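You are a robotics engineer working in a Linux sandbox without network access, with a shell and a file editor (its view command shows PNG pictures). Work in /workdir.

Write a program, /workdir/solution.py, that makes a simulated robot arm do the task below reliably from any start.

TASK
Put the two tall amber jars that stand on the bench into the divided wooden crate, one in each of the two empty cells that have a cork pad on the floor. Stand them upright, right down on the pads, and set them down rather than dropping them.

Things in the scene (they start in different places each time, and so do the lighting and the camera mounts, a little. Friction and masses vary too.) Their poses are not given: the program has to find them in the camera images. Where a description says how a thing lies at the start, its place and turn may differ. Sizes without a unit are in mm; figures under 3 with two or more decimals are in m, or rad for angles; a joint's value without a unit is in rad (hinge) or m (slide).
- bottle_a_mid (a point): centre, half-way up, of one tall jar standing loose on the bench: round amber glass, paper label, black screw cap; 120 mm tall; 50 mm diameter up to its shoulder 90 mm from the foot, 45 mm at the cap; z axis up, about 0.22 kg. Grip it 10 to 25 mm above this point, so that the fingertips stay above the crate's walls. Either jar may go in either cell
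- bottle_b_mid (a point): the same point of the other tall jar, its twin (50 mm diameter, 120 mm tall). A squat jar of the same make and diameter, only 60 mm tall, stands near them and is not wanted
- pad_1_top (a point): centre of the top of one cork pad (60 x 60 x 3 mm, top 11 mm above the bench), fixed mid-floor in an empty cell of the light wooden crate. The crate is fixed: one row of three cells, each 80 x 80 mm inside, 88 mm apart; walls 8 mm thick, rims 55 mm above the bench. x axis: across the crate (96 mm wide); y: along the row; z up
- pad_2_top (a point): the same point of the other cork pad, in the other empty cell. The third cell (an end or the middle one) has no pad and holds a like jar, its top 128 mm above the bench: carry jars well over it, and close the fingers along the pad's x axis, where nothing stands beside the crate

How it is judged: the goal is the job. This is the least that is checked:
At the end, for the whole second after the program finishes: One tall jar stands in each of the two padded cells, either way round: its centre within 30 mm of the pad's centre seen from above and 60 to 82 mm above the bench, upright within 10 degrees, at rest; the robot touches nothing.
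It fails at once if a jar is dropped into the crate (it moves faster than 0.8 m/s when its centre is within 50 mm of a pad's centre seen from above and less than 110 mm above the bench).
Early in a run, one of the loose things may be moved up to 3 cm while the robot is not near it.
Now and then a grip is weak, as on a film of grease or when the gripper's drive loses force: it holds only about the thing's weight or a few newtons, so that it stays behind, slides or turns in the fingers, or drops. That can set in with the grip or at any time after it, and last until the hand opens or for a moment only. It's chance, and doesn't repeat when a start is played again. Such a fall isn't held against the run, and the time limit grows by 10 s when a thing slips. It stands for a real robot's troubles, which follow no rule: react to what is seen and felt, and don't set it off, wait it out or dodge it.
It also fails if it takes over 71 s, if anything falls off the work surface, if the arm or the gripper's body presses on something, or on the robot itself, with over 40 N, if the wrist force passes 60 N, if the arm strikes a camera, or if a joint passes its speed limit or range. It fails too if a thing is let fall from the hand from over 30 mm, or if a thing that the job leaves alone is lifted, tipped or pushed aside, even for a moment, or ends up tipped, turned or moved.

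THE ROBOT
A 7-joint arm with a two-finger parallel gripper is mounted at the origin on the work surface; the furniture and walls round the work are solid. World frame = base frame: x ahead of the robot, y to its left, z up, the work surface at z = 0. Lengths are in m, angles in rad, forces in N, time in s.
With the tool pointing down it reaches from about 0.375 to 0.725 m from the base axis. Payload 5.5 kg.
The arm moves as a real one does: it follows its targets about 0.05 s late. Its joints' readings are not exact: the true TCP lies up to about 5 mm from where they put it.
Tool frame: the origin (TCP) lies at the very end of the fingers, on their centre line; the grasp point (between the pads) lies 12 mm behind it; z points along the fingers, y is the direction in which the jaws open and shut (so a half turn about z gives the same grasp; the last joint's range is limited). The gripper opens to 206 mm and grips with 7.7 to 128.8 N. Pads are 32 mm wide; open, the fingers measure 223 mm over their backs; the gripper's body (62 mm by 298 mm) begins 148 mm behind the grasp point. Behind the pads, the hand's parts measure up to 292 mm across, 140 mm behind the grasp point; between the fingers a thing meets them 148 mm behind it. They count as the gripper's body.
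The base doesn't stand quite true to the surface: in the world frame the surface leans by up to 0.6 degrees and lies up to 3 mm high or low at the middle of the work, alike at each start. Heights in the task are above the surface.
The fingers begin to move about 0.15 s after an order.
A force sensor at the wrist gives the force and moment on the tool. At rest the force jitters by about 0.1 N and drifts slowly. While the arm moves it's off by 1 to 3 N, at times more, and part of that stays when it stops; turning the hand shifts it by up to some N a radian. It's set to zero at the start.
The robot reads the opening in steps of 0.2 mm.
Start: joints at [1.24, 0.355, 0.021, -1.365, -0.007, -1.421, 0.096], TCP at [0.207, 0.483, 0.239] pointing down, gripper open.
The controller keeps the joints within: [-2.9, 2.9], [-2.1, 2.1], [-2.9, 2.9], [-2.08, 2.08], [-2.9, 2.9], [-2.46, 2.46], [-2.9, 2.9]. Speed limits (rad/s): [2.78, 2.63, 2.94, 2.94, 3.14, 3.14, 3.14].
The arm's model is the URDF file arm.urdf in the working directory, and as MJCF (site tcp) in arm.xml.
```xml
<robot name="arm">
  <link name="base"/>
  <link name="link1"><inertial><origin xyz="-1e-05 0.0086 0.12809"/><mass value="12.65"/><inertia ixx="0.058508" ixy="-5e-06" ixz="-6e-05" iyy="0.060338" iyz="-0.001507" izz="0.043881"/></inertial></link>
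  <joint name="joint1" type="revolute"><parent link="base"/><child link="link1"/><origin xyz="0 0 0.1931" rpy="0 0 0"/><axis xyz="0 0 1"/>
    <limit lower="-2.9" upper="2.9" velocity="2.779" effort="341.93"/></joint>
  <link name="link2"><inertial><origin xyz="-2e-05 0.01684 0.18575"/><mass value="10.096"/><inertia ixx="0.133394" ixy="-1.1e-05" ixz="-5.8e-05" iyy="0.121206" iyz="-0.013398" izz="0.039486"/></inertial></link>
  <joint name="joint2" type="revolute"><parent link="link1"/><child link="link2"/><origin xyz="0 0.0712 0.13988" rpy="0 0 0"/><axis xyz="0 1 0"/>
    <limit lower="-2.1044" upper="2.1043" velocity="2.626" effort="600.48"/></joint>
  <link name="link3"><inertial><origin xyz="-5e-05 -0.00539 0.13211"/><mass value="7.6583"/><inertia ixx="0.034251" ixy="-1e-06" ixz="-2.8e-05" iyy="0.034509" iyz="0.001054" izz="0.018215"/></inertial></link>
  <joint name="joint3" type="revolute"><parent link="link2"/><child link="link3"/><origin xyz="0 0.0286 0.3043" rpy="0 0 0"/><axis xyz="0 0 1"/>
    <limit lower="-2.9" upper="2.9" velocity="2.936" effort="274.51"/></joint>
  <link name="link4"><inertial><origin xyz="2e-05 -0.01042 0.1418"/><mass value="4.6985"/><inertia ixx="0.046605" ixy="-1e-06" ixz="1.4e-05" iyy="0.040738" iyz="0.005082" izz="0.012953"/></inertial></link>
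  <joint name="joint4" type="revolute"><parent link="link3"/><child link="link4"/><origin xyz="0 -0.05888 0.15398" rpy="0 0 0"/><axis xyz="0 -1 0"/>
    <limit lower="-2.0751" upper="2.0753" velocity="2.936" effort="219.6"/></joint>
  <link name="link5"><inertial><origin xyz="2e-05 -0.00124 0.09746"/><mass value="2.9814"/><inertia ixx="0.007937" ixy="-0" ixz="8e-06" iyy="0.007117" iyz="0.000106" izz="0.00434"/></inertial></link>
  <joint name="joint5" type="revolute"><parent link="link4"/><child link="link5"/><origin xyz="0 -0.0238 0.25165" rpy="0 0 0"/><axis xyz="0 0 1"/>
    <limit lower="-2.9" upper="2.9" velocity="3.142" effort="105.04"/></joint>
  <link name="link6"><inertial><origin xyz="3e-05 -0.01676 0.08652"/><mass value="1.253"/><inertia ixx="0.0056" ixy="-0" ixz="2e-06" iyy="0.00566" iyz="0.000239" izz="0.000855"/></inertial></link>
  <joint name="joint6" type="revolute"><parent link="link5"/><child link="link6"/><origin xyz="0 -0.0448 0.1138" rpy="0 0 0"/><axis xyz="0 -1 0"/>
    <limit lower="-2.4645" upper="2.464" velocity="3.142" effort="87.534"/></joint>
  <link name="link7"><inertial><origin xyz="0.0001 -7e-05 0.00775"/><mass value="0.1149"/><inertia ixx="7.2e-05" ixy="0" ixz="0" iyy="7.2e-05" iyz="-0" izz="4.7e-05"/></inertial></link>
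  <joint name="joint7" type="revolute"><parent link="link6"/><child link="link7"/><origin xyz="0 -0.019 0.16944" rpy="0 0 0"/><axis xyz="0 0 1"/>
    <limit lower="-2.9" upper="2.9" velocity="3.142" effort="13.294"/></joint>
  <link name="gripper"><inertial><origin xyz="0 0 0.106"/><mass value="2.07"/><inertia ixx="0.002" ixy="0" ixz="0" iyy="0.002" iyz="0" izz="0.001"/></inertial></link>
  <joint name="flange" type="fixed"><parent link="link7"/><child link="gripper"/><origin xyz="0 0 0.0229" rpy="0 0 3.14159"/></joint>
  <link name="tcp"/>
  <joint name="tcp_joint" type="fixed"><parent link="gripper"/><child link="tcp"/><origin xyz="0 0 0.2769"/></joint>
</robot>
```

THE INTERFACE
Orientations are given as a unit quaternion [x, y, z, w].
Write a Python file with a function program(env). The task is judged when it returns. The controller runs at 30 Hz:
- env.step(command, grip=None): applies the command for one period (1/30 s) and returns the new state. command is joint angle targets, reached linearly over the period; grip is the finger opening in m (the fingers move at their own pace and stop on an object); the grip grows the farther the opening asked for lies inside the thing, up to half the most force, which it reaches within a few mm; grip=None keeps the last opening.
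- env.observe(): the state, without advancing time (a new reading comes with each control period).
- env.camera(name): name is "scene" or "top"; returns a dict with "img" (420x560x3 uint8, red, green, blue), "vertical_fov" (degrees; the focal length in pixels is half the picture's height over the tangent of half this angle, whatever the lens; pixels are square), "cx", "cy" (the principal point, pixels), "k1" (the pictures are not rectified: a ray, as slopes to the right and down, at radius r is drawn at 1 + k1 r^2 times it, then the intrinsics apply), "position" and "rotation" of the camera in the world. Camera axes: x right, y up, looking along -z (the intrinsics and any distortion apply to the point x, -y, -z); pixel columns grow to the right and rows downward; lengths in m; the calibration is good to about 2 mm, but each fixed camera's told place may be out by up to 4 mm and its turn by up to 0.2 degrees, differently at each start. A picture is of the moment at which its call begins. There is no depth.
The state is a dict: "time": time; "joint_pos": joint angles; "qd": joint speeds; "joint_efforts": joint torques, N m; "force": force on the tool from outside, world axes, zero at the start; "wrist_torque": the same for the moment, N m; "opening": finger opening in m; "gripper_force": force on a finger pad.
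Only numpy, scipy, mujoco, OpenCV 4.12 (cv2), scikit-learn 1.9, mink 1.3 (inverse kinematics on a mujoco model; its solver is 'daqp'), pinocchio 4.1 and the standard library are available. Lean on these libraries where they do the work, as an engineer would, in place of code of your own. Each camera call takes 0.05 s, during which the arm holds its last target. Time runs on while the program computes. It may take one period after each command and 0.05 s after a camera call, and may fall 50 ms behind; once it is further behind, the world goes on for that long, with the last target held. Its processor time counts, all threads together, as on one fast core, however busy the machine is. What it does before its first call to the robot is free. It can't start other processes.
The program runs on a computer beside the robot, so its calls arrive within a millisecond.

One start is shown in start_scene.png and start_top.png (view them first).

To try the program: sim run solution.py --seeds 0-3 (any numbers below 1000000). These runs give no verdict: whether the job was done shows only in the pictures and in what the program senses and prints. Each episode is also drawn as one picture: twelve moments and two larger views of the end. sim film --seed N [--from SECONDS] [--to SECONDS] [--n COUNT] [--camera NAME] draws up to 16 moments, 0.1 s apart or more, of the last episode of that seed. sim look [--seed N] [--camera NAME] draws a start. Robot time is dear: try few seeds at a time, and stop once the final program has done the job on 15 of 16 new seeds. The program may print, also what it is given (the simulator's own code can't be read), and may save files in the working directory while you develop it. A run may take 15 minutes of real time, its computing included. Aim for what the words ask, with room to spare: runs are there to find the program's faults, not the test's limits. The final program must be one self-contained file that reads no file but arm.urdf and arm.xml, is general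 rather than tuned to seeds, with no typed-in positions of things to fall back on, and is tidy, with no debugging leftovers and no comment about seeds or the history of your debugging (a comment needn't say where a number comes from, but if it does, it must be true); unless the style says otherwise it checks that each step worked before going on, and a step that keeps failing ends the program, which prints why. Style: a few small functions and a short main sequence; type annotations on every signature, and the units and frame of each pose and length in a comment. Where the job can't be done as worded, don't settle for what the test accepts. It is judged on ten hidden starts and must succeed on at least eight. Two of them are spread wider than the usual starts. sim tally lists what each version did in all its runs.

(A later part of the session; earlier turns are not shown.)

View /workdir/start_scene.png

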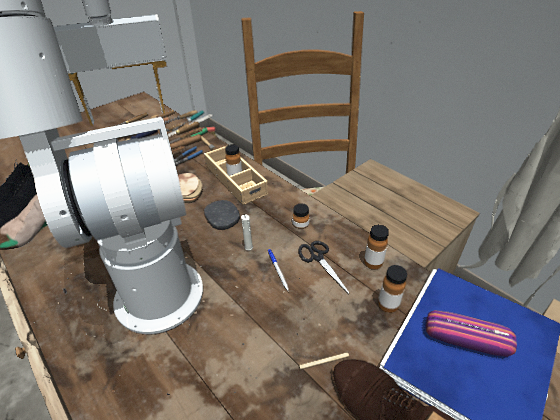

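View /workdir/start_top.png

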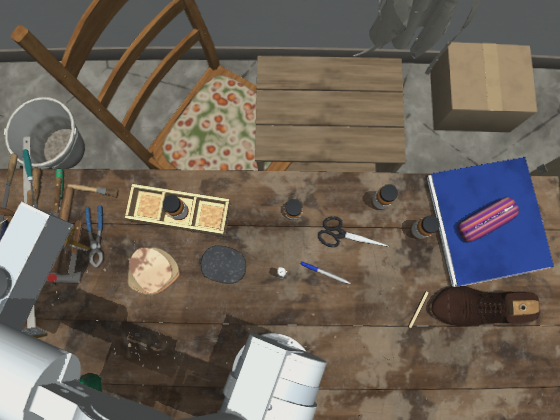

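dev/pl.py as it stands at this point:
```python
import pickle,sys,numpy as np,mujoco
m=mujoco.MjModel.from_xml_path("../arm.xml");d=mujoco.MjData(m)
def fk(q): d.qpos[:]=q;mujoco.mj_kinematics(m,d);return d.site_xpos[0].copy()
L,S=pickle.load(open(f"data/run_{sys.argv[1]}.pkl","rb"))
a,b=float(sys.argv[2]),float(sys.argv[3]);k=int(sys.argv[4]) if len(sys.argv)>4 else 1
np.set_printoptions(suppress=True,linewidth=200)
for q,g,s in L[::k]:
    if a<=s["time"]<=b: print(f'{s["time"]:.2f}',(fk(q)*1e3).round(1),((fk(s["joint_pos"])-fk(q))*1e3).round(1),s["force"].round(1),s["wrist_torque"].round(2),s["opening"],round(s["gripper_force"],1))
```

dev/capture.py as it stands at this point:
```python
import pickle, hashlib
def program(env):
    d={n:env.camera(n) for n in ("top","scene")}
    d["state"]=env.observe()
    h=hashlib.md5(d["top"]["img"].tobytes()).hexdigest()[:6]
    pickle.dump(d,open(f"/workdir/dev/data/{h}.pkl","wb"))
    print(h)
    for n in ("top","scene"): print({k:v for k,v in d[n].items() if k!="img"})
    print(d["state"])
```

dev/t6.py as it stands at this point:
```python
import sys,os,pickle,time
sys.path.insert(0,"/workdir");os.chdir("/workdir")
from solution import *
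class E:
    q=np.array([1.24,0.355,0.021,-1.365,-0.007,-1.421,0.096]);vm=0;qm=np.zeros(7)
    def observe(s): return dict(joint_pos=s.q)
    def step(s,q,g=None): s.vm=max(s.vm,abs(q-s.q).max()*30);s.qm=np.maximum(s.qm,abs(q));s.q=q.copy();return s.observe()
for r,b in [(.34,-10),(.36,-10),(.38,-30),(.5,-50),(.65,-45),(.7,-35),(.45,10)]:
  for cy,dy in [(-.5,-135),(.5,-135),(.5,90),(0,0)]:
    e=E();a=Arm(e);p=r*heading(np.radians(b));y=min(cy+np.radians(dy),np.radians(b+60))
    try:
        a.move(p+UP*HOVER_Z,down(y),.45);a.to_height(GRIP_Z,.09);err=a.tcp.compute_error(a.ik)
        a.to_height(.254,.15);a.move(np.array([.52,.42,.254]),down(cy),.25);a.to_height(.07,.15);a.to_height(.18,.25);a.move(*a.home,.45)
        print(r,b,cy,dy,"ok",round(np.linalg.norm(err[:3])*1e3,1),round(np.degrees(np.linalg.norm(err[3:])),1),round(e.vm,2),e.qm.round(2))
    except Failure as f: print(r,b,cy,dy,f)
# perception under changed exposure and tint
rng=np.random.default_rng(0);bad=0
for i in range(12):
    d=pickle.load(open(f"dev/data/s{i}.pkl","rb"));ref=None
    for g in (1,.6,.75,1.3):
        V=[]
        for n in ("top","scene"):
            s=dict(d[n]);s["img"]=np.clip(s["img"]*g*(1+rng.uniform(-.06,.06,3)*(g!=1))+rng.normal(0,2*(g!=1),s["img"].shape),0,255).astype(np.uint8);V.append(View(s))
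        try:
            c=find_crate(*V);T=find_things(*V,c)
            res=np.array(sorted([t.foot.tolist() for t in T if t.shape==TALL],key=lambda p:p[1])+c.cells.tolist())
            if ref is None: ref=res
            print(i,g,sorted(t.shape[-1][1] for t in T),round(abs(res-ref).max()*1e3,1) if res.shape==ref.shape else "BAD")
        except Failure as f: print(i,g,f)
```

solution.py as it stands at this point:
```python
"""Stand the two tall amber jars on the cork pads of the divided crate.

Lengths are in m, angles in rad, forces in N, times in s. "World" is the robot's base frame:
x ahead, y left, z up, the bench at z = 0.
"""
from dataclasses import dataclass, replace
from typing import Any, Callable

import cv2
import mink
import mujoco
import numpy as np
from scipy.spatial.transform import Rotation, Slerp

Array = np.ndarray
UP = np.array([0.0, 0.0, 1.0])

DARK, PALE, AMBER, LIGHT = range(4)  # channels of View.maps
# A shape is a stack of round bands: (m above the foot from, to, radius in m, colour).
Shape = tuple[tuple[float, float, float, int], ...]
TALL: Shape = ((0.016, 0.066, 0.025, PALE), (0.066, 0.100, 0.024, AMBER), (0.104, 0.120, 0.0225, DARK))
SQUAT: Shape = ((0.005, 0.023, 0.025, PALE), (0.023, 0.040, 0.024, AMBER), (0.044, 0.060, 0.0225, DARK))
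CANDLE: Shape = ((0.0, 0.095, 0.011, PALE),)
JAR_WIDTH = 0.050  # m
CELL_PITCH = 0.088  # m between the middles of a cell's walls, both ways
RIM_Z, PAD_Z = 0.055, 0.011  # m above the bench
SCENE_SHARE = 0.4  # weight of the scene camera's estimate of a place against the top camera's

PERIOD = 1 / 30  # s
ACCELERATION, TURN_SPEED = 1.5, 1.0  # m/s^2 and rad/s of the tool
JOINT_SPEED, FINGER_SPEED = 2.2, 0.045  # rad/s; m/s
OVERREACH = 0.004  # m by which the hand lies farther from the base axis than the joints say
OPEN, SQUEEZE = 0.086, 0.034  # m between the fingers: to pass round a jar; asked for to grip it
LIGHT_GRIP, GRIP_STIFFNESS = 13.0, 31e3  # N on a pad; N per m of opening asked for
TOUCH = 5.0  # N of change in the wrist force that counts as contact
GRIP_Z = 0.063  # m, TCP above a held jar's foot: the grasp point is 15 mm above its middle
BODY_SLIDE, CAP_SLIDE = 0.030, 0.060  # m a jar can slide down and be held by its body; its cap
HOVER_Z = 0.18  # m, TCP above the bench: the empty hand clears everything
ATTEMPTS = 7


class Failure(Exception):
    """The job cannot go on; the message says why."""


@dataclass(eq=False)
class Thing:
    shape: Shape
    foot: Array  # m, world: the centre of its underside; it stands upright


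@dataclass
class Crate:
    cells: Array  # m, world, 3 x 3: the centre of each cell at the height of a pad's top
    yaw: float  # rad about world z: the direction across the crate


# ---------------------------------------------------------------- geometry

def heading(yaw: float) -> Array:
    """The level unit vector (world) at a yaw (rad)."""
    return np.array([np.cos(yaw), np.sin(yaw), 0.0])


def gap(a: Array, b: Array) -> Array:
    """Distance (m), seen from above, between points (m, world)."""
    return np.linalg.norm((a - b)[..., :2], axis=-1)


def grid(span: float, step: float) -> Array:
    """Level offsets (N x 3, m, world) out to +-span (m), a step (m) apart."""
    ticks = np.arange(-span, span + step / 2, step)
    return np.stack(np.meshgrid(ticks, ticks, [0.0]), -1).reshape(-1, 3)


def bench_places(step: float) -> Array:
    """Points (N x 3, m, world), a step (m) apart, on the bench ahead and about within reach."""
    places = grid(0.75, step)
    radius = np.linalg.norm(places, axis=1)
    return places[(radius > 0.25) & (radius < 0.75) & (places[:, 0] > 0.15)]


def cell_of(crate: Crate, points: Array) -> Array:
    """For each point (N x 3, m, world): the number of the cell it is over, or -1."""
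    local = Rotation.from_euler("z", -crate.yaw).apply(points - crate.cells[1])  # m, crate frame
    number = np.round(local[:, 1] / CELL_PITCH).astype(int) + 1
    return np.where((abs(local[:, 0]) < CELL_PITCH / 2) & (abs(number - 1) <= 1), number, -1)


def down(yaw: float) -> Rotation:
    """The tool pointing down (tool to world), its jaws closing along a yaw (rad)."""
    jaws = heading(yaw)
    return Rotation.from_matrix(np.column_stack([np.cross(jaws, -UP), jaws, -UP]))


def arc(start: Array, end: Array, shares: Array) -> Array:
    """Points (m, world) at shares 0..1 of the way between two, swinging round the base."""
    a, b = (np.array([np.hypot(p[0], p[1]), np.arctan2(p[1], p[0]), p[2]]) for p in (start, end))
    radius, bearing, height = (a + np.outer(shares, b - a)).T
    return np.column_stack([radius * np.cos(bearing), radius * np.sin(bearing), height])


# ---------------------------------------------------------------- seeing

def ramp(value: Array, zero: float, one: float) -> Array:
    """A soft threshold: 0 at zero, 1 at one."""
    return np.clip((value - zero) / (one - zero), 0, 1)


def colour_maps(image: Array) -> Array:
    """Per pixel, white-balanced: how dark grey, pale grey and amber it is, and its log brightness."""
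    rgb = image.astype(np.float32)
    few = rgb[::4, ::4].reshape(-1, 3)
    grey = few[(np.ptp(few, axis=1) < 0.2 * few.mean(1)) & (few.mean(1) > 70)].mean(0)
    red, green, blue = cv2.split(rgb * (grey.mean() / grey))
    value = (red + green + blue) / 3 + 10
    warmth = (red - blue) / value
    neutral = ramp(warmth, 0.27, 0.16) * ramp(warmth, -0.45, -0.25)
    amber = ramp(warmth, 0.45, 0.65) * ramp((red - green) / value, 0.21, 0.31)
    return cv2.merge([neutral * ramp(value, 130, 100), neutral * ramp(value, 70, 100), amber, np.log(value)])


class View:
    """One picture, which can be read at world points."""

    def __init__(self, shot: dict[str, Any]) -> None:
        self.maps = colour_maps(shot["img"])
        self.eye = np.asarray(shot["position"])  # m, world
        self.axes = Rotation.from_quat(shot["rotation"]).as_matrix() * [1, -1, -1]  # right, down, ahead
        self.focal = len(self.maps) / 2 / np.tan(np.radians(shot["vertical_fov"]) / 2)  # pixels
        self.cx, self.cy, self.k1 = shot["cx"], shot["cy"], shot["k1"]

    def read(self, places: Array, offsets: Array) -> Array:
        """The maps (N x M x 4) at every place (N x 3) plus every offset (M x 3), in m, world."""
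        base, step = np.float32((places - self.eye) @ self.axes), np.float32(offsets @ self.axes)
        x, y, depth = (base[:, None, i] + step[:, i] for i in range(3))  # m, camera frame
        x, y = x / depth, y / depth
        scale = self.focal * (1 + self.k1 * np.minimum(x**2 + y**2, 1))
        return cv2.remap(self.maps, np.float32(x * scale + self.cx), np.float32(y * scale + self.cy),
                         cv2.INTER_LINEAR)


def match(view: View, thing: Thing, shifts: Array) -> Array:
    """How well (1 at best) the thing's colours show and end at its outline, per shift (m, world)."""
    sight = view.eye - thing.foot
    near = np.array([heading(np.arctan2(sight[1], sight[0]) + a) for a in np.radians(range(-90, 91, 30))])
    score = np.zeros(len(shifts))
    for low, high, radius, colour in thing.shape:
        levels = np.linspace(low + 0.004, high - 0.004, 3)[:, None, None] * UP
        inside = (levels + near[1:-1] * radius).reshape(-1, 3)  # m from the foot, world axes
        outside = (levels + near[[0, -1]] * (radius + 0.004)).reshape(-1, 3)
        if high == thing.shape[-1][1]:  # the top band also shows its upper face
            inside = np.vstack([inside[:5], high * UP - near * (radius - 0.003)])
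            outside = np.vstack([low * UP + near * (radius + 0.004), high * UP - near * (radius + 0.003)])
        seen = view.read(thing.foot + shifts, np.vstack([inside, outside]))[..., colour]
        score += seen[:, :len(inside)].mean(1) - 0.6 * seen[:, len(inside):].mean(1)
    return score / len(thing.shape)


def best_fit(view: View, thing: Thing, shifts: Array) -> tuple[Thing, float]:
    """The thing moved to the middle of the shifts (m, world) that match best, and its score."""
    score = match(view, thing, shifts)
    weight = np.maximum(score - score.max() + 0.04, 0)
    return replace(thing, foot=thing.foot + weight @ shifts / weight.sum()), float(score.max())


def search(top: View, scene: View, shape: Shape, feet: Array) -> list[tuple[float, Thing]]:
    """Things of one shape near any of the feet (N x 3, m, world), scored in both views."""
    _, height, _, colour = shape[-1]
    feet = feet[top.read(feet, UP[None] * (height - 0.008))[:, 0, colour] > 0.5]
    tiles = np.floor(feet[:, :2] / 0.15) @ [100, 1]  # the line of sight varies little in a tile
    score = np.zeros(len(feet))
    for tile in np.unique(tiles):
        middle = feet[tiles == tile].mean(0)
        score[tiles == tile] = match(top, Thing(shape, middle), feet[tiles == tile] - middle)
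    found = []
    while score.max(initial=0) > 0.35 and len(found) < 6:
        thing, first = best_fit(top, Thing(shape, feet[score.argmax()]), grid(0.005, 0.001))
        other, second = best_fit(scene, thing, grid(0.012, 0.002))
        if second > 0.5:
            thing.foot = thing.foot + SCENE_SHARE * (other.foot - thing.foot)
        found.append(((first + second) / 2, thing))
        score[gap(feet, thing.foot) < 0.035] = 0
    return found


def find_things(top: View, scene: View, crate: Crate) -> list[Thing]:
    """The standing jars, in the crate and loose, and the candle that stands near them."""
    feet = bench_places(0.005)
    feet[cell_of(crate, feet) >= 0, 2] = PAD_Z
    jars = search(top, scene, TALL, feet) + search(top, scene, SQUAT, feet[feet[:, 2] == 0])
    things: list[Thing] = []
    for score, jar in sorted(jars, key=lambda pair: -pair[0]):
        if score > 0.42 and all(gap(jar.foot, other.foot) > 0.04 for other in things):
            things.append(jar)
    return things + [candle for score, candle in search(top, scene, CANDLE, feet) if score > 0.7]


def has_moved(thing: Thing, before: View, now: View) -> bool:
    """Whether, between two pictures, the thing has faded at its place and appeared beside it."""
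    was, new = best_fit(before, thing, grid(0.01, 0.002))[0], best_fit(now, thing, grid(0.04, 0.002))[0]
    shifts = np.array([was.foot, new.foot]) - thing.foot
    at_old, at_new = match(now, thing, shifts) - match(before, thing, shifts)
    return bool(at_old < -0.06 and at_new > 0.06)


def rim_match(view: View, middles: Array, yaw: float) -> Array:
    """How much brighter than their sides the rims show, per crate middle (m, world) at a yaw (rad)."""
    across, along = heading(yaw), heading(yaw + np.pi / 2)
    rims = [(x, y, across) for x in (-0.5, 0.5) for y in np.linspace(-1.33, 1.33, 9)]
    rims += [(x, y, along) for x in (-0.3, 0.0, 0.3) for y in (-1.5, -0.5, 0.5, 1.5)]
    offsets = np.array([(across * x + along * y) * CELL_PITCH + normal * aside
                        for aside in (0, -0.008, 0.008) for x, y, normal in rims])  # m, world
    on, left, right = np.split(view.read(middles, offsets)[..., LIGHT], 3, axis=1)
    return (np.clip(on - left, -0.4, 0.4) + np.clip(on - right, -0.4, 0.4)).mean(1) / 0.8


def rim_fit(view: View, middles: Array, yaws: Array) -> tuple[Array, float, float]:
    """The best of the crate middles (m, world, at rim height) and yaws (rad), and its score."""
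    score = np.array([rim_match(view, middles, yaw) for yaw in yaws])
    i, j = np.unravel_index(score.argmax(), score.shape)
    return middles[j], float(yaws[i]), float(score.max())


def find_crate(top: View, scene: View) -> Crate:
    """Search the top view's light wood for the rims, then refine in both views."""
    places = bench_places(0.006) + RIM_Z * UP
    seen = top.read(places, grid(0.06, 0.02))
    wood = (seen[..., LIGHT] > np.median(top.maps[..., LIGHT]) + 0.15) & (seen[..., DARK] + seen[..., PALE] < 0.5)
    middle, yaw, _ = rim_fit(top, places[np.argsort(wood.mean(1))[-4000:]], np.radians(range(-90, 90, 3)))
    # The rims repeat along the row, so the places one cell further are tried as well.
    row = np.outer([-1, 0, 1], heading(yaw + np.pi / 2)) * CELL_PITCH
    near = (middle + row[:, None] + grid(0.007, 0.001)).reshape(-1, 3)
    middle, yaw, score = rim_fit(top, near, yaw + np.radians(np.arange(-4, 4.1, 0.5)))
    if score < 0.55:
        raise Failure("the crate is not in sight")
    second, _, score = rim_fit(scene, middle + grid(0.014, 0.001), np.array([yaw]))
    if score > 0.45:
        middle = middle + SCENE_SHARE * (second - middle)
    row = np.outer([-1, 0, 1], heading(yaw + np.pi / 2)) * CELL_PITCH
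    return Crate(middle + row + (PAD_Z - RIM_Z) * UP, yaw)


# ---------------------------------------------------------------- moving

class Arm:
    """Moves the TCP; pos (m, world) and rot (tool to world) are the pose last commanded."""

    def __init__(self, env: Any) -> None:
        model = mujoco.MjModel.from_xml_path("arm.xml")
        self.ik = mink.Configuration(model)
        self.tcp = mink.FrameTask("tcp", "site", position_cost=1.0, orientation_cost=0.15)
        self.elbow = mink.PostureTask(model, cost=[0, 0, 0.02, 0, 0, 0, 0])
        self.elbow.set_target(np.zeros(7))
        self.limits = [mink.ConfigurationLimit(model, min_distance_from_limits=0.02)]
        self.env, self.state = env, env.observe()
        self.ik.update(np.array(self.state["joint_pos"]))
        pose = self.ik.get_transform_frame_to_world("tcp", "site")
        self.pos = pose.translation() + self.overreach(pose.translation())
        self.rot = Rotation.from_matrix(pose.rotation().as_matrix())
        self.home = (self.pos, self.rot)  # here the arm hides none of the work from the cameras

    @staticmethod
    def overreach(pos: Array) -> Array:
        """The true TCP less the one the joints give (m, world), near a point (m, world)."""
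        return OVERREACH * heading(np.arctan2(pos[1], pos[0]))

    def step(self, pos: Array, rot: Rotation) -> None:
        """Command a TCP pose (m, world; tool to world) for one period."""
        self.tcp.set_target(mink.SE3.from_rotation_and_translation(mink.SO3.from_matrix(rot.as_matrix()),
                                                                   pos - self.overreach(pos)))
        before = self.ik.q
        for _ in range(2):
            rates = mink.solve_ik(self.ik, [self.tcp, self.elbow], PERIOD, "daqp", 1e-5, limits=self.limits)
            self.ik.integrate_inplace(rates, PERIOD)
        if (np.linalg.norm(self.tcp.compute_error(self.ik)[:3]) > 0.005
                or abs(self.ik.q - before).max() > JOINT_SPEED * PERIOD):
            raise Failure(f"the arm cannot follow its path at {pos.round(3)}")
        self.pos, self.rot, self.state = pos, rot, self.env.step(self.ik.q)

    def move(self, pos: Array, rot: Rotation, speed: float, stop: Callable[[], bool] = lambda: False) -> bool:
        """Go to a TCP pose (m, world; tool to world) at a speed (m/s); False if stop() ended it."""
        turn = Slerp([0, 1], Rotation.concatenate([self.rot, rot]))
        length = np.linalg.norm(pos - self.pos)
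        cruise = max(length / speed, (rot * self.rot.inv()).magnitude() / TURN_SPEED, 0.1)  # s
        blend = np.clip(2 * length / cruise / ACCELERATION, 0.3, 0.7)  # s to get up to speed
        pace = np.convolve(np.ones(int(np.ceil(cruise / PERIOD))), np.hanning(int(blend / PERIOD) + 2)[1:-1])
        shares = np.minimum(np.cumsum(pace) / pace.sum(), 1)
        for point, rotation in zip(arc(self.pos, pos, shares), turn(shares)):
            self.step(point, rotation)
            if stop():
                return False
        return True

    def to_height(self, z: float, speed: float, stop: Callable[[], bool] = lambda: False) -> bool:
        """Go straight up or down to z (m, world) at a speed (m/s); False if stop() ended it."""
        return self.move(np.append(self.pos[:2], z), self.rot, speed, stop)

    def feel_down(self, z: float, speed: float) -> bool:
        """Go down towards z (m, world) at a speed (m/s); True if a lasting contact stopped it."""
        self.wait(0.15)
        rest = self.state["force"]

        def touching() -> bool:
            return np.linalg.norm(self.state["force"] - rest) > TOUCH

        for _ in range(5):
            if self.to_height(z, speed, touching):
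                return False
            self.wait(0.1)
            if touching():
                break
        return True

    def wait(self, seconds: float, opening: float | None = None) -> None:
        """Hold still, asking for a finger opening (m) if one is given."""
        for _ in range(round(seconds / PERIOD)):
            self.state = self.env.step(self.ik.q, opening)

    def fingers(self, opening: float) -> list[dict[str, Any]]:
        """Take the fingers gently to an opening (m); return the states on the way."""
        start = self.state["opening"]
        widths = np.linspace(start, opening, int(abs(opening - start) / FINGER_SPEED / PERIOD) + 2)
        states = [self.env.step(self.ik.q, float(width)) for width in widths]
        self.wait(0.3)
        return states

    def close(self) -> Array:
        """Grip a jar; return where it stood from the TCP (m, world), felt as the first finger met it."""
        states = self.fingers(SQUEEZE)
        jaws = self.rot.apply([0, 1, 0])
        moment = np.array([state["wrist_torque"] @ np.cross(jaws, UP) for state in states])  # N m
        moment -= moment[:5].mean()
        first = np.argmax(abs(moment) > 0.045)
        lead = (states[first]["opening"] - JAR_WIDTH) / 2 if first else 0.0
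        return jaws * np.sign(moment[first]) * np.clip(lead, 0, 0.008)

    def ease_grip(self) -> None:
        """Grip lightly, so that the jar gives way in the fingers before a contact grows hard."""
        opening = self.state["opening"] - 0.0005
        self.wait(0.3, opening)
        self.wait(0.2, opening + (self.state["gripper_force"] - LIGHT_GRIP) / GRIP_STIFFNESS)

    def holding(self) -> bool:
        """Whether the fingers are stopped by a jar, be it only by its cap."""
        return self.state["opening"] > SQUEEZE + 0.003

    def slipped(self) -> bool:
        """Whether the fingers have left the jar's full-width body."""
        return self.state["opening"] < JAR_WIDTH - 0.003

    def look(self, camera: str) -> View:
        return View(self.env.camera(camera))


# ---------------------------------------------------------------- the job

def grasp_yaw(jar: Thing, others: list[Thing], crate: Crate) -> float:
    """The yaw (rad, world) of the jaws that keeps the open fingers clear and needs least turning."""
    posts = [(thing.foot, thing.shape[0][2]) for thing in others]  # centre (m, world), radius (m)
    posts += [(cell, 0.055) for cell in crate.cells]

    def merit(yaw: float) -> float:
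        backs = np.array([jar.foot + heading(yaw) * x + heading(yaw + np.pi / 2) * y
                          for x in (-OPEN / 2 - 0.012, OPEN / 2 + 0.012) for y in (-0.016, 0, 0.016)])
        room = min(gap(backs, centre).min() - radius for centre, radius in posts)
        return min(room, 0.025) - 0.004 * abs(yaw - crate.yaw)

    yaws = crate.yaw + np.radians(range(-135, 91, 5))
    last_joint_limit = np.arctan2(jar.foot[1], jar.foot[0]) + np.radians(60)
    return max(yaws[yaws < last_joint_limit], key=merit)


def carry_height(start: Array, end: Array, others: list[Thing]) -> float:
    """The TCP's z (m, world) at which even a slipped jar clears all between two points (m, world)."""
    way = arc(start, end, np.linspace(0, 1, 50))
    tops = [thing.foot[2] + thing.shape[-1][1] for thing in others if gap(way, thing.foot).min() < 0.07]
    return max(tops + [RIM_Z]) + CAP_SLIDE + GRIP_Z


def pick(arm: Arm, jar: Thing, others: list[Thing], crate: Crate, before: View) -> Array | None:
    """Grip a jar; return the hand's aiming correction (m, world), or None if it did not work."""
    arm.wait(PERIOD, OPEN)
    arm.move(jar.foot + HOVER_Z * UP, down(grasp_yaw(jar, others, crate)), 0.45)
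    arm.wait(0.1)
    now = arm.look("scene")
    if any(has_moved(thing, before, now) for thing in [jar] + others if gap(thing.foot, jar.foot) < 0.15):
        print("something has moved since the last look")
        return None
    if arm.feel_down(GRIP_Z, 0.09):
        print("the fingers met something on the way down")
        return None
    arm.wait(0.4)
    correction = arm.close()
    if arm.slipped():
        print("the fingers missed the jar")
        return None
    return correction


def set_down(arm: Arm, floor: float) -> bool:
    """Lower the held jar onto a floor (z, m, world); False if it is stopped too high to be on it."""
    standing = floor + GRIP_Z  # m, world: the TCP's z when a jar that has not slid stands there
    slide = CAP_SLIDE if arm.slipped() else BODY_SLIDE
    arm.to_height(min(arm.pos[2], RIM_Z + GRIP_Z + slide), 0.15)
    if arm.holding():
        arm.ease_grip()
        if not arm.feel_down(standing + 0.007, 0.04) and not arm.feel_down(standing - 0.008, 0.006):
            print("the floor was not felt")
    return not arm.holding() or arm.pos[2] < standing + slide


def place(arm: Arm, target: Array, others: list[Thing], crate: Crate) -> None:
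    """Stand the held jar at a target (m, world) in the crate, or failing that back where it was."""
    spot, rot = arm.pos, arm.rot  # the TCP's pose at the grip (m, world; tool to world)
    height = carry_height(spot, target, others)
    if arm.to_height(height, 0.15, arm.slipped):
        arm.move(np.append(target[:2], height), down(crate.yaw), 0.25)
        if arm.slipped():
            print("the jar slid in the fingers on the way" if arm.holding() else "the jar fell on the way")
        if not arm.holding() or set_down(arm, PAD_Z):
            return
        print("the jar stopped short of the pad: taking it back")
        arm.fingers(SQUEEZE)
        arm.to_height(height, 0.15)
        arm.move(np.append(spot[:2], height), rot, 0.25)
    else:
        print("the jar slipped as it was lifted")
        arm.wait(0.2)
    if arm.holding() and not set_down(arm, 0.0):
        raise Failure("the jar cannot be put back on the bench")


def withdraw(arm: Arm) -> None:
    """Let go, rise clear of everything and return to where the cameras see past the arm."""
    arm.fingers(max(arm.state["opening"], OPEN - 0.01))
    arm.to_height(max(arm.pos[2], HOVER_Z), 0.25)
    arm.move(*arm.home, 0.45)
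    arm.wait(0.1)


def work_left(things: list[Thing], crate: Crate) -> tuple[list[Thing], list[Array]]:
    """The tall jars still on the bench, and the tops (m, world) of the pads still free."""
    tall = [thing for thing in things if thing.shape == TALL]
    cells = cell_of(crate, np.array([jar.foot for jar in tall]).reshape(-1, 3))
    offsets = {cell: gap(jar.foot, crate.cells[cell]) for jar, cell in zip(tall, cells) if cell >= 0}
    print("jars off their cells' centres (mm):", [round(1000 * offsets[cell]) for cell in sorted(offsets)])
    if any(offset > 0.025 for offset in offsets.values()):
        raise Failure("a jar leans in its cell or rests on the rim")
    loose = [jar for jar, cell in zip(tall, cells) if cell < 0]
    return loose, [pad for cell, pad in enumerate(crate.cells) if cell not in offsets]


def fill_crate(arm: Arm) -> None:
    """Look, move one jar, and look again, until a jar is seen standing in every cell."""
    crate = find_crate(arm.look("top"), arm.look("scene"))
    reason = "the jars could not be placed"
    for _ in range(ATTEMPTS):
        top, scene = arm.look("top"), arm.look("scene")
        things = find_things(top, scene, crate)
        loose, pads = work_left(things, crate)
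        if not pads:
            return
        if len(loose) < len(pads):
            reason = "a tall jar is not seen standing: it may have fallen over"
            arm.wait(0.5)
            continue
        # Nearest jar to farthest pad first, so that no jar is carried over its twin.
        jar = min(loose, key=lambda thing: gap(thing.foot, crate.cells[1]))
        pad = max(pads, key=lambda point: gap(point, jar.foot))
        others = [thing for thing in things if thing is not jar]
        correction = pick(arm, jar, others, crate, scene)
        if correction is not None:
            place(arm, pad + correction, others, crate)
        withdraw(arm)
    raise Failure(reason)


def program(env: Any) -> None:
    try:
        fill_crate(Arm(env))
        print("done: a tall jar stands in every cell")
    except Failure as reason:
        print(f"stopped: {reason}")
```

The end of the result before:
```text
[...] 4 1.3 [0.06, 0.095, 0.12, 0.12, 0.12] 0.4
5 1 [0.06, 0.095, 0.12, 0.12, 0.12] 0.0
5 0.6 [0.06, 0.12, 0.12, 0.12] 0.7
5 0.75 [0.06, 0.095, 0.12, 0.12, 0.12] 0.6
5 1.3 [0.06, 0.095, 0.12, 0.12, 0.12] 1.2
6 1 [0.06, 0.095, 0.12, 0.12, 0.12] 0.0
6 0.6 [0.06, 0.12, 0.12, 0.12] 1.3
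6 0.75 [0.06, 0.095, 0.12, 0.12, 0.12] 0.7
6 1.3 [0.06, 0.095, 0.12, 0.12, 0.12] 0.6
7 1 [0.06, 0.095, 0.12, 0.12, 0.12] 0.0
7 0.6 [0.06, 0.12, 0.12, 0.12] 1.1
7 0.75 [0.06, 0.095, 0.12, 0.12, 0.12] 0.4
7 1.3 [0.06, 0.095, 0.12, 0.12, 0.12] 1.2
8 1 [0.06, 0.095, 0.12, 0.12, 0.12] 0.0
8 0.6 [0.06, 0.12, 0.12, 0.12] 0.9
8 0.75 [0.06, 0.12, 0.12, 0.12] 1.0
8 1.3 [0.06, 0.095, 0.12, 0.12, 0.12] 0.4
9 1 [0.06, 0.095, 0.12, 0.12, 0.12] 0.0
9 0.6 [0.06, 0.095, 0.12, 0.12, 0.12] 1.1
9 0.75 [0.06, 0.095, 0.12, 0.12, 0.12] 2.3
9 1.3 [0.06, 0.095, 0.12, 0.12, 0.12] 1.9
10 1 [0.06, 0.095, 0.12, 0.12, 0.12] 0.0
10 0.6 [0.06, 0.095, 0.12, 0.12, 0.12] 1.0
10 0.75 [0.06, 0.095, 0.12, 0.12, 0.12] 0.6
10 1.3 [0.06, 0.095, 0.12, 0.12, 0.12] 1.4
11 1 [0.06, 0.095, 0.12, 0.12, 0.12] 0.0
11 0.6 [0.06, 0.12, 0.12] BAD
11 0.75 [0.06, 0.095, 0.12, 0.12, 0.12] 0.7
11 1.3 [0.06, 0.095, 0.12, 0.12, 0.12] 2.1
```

```bash
cd /workdir; python3 - <<'E'
s=open("solution.py").read()
s=s.replace("    rgb = image.astype(np.float32)\n","    rgb = image.astype(np.float32) * max(1.0, 95 / float(image.mean()))  # a dim picture is brightened\n")
s=s.replace("BODY_SLIDE, CAP_SLIDE = 0.030, 0.060  # m a jar can slide down and be held by its body; its cap","BODY_SLIDE, CAP_SLIDE = 0.036, 0.060  # m, upper bounds on the slide of a jar held by body; by cap")
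open("solution.py","w").write(s)
E
OMP_NUM_THREADS=1 python3 dev/t6.py | tail -48 | awk '{print}' | grep -v "0.06, 0.095, 0.12, 0.12, 0.12] [012]\."
cat > dev/fault_base.py <<'E'
import sys,pickle,numpy as np
sys.path.insert(0,"/workdir");sys.path.insert(0,"/workdir/dev")
import solution,logged
def run(env,faults,name):
    """faults: per grip number -> (kind, parameter)"""
    w=logged.W(env);arm=solution.Arm(w);st=dict(n=0,t0=None,last=None,left=0,done=True)
    oplace=solution.place;ostep=w.step
    def place(a,target,others,crate):
        k=faults.get(st["n"]);st["n"]+=1;st.update(k=k,done=k is None,spot=a.pos)
        if k and k[0]=="rim": target=target+solution.heading(crate.yaw+np.pi/2)*k[1]
        oplace(a,target,others,crate);st["done"]=True
    def step(q,g=None):
        if not st["done"]:
            kind,p=st["k"]
            if kind=="behind":
                g=.0505 if arm.pos[2]<.063+p else solution.SQUEEZE;st["done"]=g<.04
            if kind=="loosen" and solution.gap(arm.pos,st["spot"])>p[0]:
                st["left"]+=1;g=.0503 if st["left"]<=p[1] else solution.SQUEEZE;st["done"]=g<.04
        return ostep(q,g)
    solution.place=place;w.step=step
    try: solution.fill_crate(arm);print("done")
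    except solution.Failure as f: print("stopped",f)
    finally:
        solution.place=oplace;pickle.dump((w.log,w.shots),open(f"/workdir/dev/data/run_{name}.pkl","wb"))
E
mk(){ printf 'import sys\nsys.path.insert(0,"/workdir/dev")\nimport fault_base\ndef program(env): fault_base.run(env,%s,"%s")\n' "$2" $1 > dev/$1.py; }
mk fa '{0:("behind",.03),1:("loosen",(.03,3))}'
mk fb '{0:("rim",.024),1:("loosen",(.03,2))}'
sim run dev/fa.py --seeds 5; sim run dev/fb.py --seeds 10
```

```text
seed 5: ran (44.58 s, 0.57 s of it while the program computed)
  peaks (forces smoothed over 0.04 s; joint_speed as a share of its limit): {'wrist_N': 34.63, 'joint_speed': 0.45}
  printed:
    jars off their cells' centres (mm): [2]
    the jar slipped as it was lifted
    jars off their cells' centres (mm): [2]
    the jar slid in the fingers on the way
    jars off their cells' centres (mm): [2, 8]
    jars off their cells' centres (mm): [2, 2, 8]
    done
seed 5 drawn, picture: /workdir/pics/film_22_5.png
1 run
seed 10: ran (59.23 s, 0.48 s of it while the program computed)
  peaks (forces smoothed over 0.04 s; joint_speed as a share of its limit): {'wrist_N': 26.32, 'joint_speed': 0.4}
  printed:
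    jars off their cells' centres (mm): [2]
    the jar stopped short of the pad: taking it back
    jars off their cells' centres (mm): [2]
    jars off their cells' centres (mm): [2, 5]
    jars off their cells' centres (mm): [3, 2, 6]
    done
seed 10 drawn, picture: /workdir/pics/film_23_10.png
1 run
```

```bash
cd /workdir/dev; python3 - <<'E'
import pickle,numpy as np
for n in("fa","fb"):
    L,S=pickle.load(open(f"data/run_{n}.pkl","rb"));on=False
    for q,g,s in L:
        f=np.linalg.norm(s["force"])
        if f>12 and not on: print(n,round(s["time"],2),s["force"].round(1),s["opening"],round(s["gripper_force"]))
        on=f>12
E
python3 pl.py fa 6.8 10.5 2
```

View /workdir/pics/film_22_5.png

View /workdir/pics/film_23_10.png

```text
fa 23.11 [-1.   2.4 30.5] 0.0446 16
fa 39.69 [-1.8  1.5 12.6] 0.0494 15
fb 12.47 [-0.7 -4.9 21.8] 0.049600000000000005 17
fb 21.61 [-1.4  2.1 13.1] 0.0494 12
fb 33.42 [  2.3  -0.4 -12.2] 0.0492 17
fb 38.09 [ 3.8 -1.5 23.8] 0.0492 14
fb 54.34 [-2.4  1.4 18.2] 0.049600000000000005 16
6.81 [459.  -42.2 112. ] [ 2.6 -0.1 -5.4] [-0.3  0.1 -0.1] [-0.    0.06  0.01] 0.0504 0.2
6.88 [459.  -42.2 121.8] [ 2.7 -0.1 -5.2] [ 0.2  1.  -1. ] [ 0.01  0.09 -0.01] 0.049600000000000005 0.2
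6.94 [459.  -42.2 126.7] [ 2.6 -0.1 -0.5] [-1.8  0.4  1.3] [ 0.01  0.22 -0.  ] 0.0396 0.0
7.01 [459.  -42.2 126.7] [ 5.8 -0.   4.8] [ 2.9 -0.   3.2] [ 0.01 -0.28 -0.01] 0.0354 0.0
7.08 [459.  -42.2 126.7] [5.8 0.  4.9] [ 0.9 -0.1  0.7] [ 0.02 -0.1  -0.  ] 0.0344 0.0
7.14 [459.  -42.2 126.7] [ 4.5 -0.   4.2] [-0.2 -0.4  0.1] [-0.02  0.01  0.01] 0.034 0.0
7.21 [459.  -42.2 126.7] [ 2.9 -0.   3.1] [-0.6  0.2  0.2] [ 0.    0.04 -0.  ] 0.034 0.0
7.28 [459.  -42.2 126.7] [ 1.7 -0.   2. ] [-0.1 -0.6  0.4] [-0.02  0.03  0.  ] 0.034 0.0
7.34 [459.  -42.2 126.7] [ 1.1 -0.   1.2] [-0.4 -0.1  0. ] [0.   0.02 0.  ] 0.0356 0.0
7.41 [459.  -42.2 126.7] [ 0.8 -0.1  0.7] [ 0.1 -0.4  0. ] [-0.   -0.    0.01] 0.038200000000000005 0.0
7.47 [459.  -42.2 126.7] [ 0.7 -0.   0.4] [ 0.1 -0.2 -0.1] [-0.   -0.    0.01] 0.0412 0.0
7.54 [459.  -42.2 126.7] [ 0.6 -0.1  0.3] [-0.  -0.1  0. ] [-0.01  0.    0.  ] 0.044000000000000004 0.0
7.61 [459.  -42.2 126.7] [ 0.6 -0.   0.3] [ 0.1 -0.1 -0. ] [ 0. -0. -0.] 0.047 0.0
7.67 [459.  -42.2 126.7] [ 0.6 -0.1  0.3] [ 0.1 -0.1  0. ] [-0. -0. -0.] 0.05 0.0
7.74 [459.  -42.2 126.7] [ 0.5 -0.1  0.2] [ 0.   0.  -0.1] [-0.01  0.    0.01] 0.053000000000000005 0.0
7.81 [459.  -42.2 126.7] [ 0.3 -0.1  0.1] [ 0. -0. -0.] [ 0.  0. -0.] 0.056 0.0
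7.88 [459.  -42.2 126.7] [ 0.2 -0.1  0. ] [ 0.  -0.2 -0.1] [0.01 0.   0.  ] 0.059000000000000004 0.0
7.94 [459.  -42.2 126.7] [ 0.1 -0.1 -0. ] [ 0.1 -0.1  0. ] [ 0.01  0.01 -0.  ] 0.062 0.0
8.01 [459.  -42.2 126.7] [ 0.1 -0.1 -0.1] [ 0. -0.  0.] [-0.01 -0.    0.01] 0.065 0.0
8.07 [459.  -42.2 126.7] [ 0.1 -0.1 -0. ] [ 0.1 -0.1  0.1] [ 0.01 -0.01 -0.  ] 0.068 0.0
8.14 [459.  -42.2 126.7] [ 0.1 -0.1 -0. ] [ 0.1 -0.1 -0.2] [-0.01 -0.01  0.01] 0.07100000000000001 0.0
8.21 [459.  -42.2 126.7] [ 0.1 -0.1 -0.1] [-0.  -0.1  0.1] [-0.   -0.    0.01] 0.07400000000000001 0.0
8.28 [459.  -42.2 126.7] [ 0.1 -0.1 -0. ] [-0.  -0.1 -0. ] [-0. -0.  0.] 0.07540000000000001 0.0
8.34 [459.  -42.2 126.7] [ 0.1 -0.1 -0.1] [-0.  -0.1 -0.1] [-0.  0.  0.] 0.0758 0.0
8.41 [459.  -42.2 126.8] [ 0.1 -0.1 -0.2] [ 0.4 -0.  -0.2] [ 0.01 -0.05  0.01] 0.076 0.0
8.47 [459.  -42.2 128.6] [-0.7 -0.1 -2. ] [1.1 0.1 0.2] [ 0.01 -0.1   0.  ] 0.076 0.0
8.54 [459.  -42.2 134.9] [-4.  -0.1 -8. ] [ 0.9  0.6 -2. ] [ 0.   -0.07  0.  ] 0.076 0.0
8.61 [459.  -42.2 146.3] [ -8.6  -0.2 -15.4] [-0.6  0.8 -3.2] [-0.01  0.05  0.  ] 0.076 0.0
8.68 [459.  -42.2 160.3] [-10.1  -0.2 -18.3] [-0.4  0.1 -3. ] [0.01 0.07 0.01] 0.076 0.0
8.74 [459.  -42.2 171.8] [ -7.6  -0.1 -14.5] [ 1.3 -0.4  0.7] [0.   0.05 0.  ] 0.076 0.0
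8.81 [459.  -42.2 178.1] [-2.7 -0.1 -6.9] [0.8 0.7 3.1] [ 0.   -0.07  0.01] 0.076 0.0
8.88 [459.  -42.2 179.9] [ 1.1 -0.1 -0.9] [ 1.5 -0.   4.1] [-0.   -0.14  0.01] 0.076 0.0
8.94 [459.  -42.2 180. ] [ 1.6 -0.1  0.4] [-0.2 -0.1  0.4] [0.   0.02 0.  ] 0.076 0.0
9.01 [459.2 -41.4 180.1] [ 0.5 -0.8 -0.3] [-0.1 -0.2  0. ] [0.   0.01 0.01] 0.076 0.0
9.07 [459.8 -38.4 180.4] [-1.  -3.8 -1.1] [-0.2 -1.5 -0.1] [-0.14  0.01  0.01] 0.076 0.0
9.14 [461.1 -31.1 181.1] [-2.9 -8.7 -1.8] [-0.1 -2.8  0.5] [-0.3  -0.    0.02] 0.076 0.0
9.21 [463.3 -18.2 182.4] [ -5.6 -14.3  -2.8] [-1.4 -3.3 -1.1] [-0.35  0.07  0.  ] 0.076 0.0
9.28 [465.7   0.9 184.3] [ -6.8 -19.8  -3.2] [-0.8 -4.2 -0.5] [-0.37  0.06  0.02] 0.076 0.0
9.34 [467.7  25.3 186.7] [ -6. -24.  -3.] [ 1.6 -1.1  0.1] [-0.32 -0.01  0.01] 0.076 0.0
9.41 [468.3  53.3 189.5] [ -4.  -26.1  -2.6] [ 0.4 -1.4 -1.4] [-0.21 -0.09  0.01] 0.076 0.0
9.47 [467.2  82.9 192.3] [ -1.7 -26.   -2.4] [ 0.1 -1.7  0.2] [-0.09 -0.13 -0.  ] 0.076 0.0
9.54 [464.1 112.8 195.2] [  0.2 -24.8  -2.3] [ 1.3 -0.6 -1.6] [ 0.   -0.12  0.01] 0.076 0.0
9.61 [459.2 142.7 198.2] [  1.7 -23.8  -2.2] [ 1.6 -1.   1.9] [ 0.02 -0.11  0.  ] 0.076 0.0
9.68 [452.3 172.5 201.1] [  3.  -23.2  -2.3] [ 2.2 -0.3  1.8] [ 0.03 -0.11  0.01] 0.076 0.0
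9.74 [443.4 201.9 204. ] [  4.4 -23.   -2.3] [ 2.9 -1.   0. ] [ 0.01 -0.12  0.01] 0.076 0.0
9.81 [432.7 230.8 206.9] [  5.8 -22.8  -2.3] [ 0.9 -1.4  0.7] [ 0.03 -0.1  -0.  ] 0.076 0.0
9.88 [420.  259.2 209.8] [  7.3 -22.5  -2.3] [ 0.5  0.4 -0.2] [ 0.02 -0.11  0.01] 0.076 0.0
9.94 [405.5 287.  212.7] [  8.8 -22.1  -2.3] [-0.4  0.7 -0.6] [ 0.04 -0.11  0.01] 0.076 0.0
10.01 [389.1 313.9 215.6] [ 10.4 -21.7  -2.3] [0.6 0.8 1.6] [ 0.03 -0.11  0.01] 0.076 0.0
10.07 [371.  339.9 218.5] [ 11.8 -21.   -2.3] [ 0.3 -0.1  0.6] [ 0.05 -0.11  0.  ] 0.076 0.0
10.14 [351.1 364.8 221.4] [ 13.2 -20.4  -2.3] [1.7 1.  1.3] [ 0.05 -0.11  0.01] 0.076 0.0
10.21 [329.5 388.6 224.3] [ 14.6 -19.6  -2.3] [1.2 0.4 0. ] [ 0.06 -0.11  0.01] 0.076 0.0
10.28 [306.4 411.  227.2] [ 15.9 -18.7  -2.3] [ 0.6 -1.  -1.7] [ 0.06 -0.1   0.01] 0.076 0.0
10.34 [282.3 431.6 230. ] [ 16.6 -17.3  -2.2] [-0.2  1.6  1.1] [ 0.09 -0.06  0.  ] 0.076 0.0
10.41 [259.1 449.3 232.6] [ 15.8 -14.8  -2. ] [-0.5  2.   0.1] [ 0.15  0.03 -0.  ] 0.076 0.0
10.47 [238.8 463.  234.8] [ 12.9 -11.3  -1.6] [-1.1  2.2  0.2] [0.18 0.13 0.  ] 0.076 0.0
```

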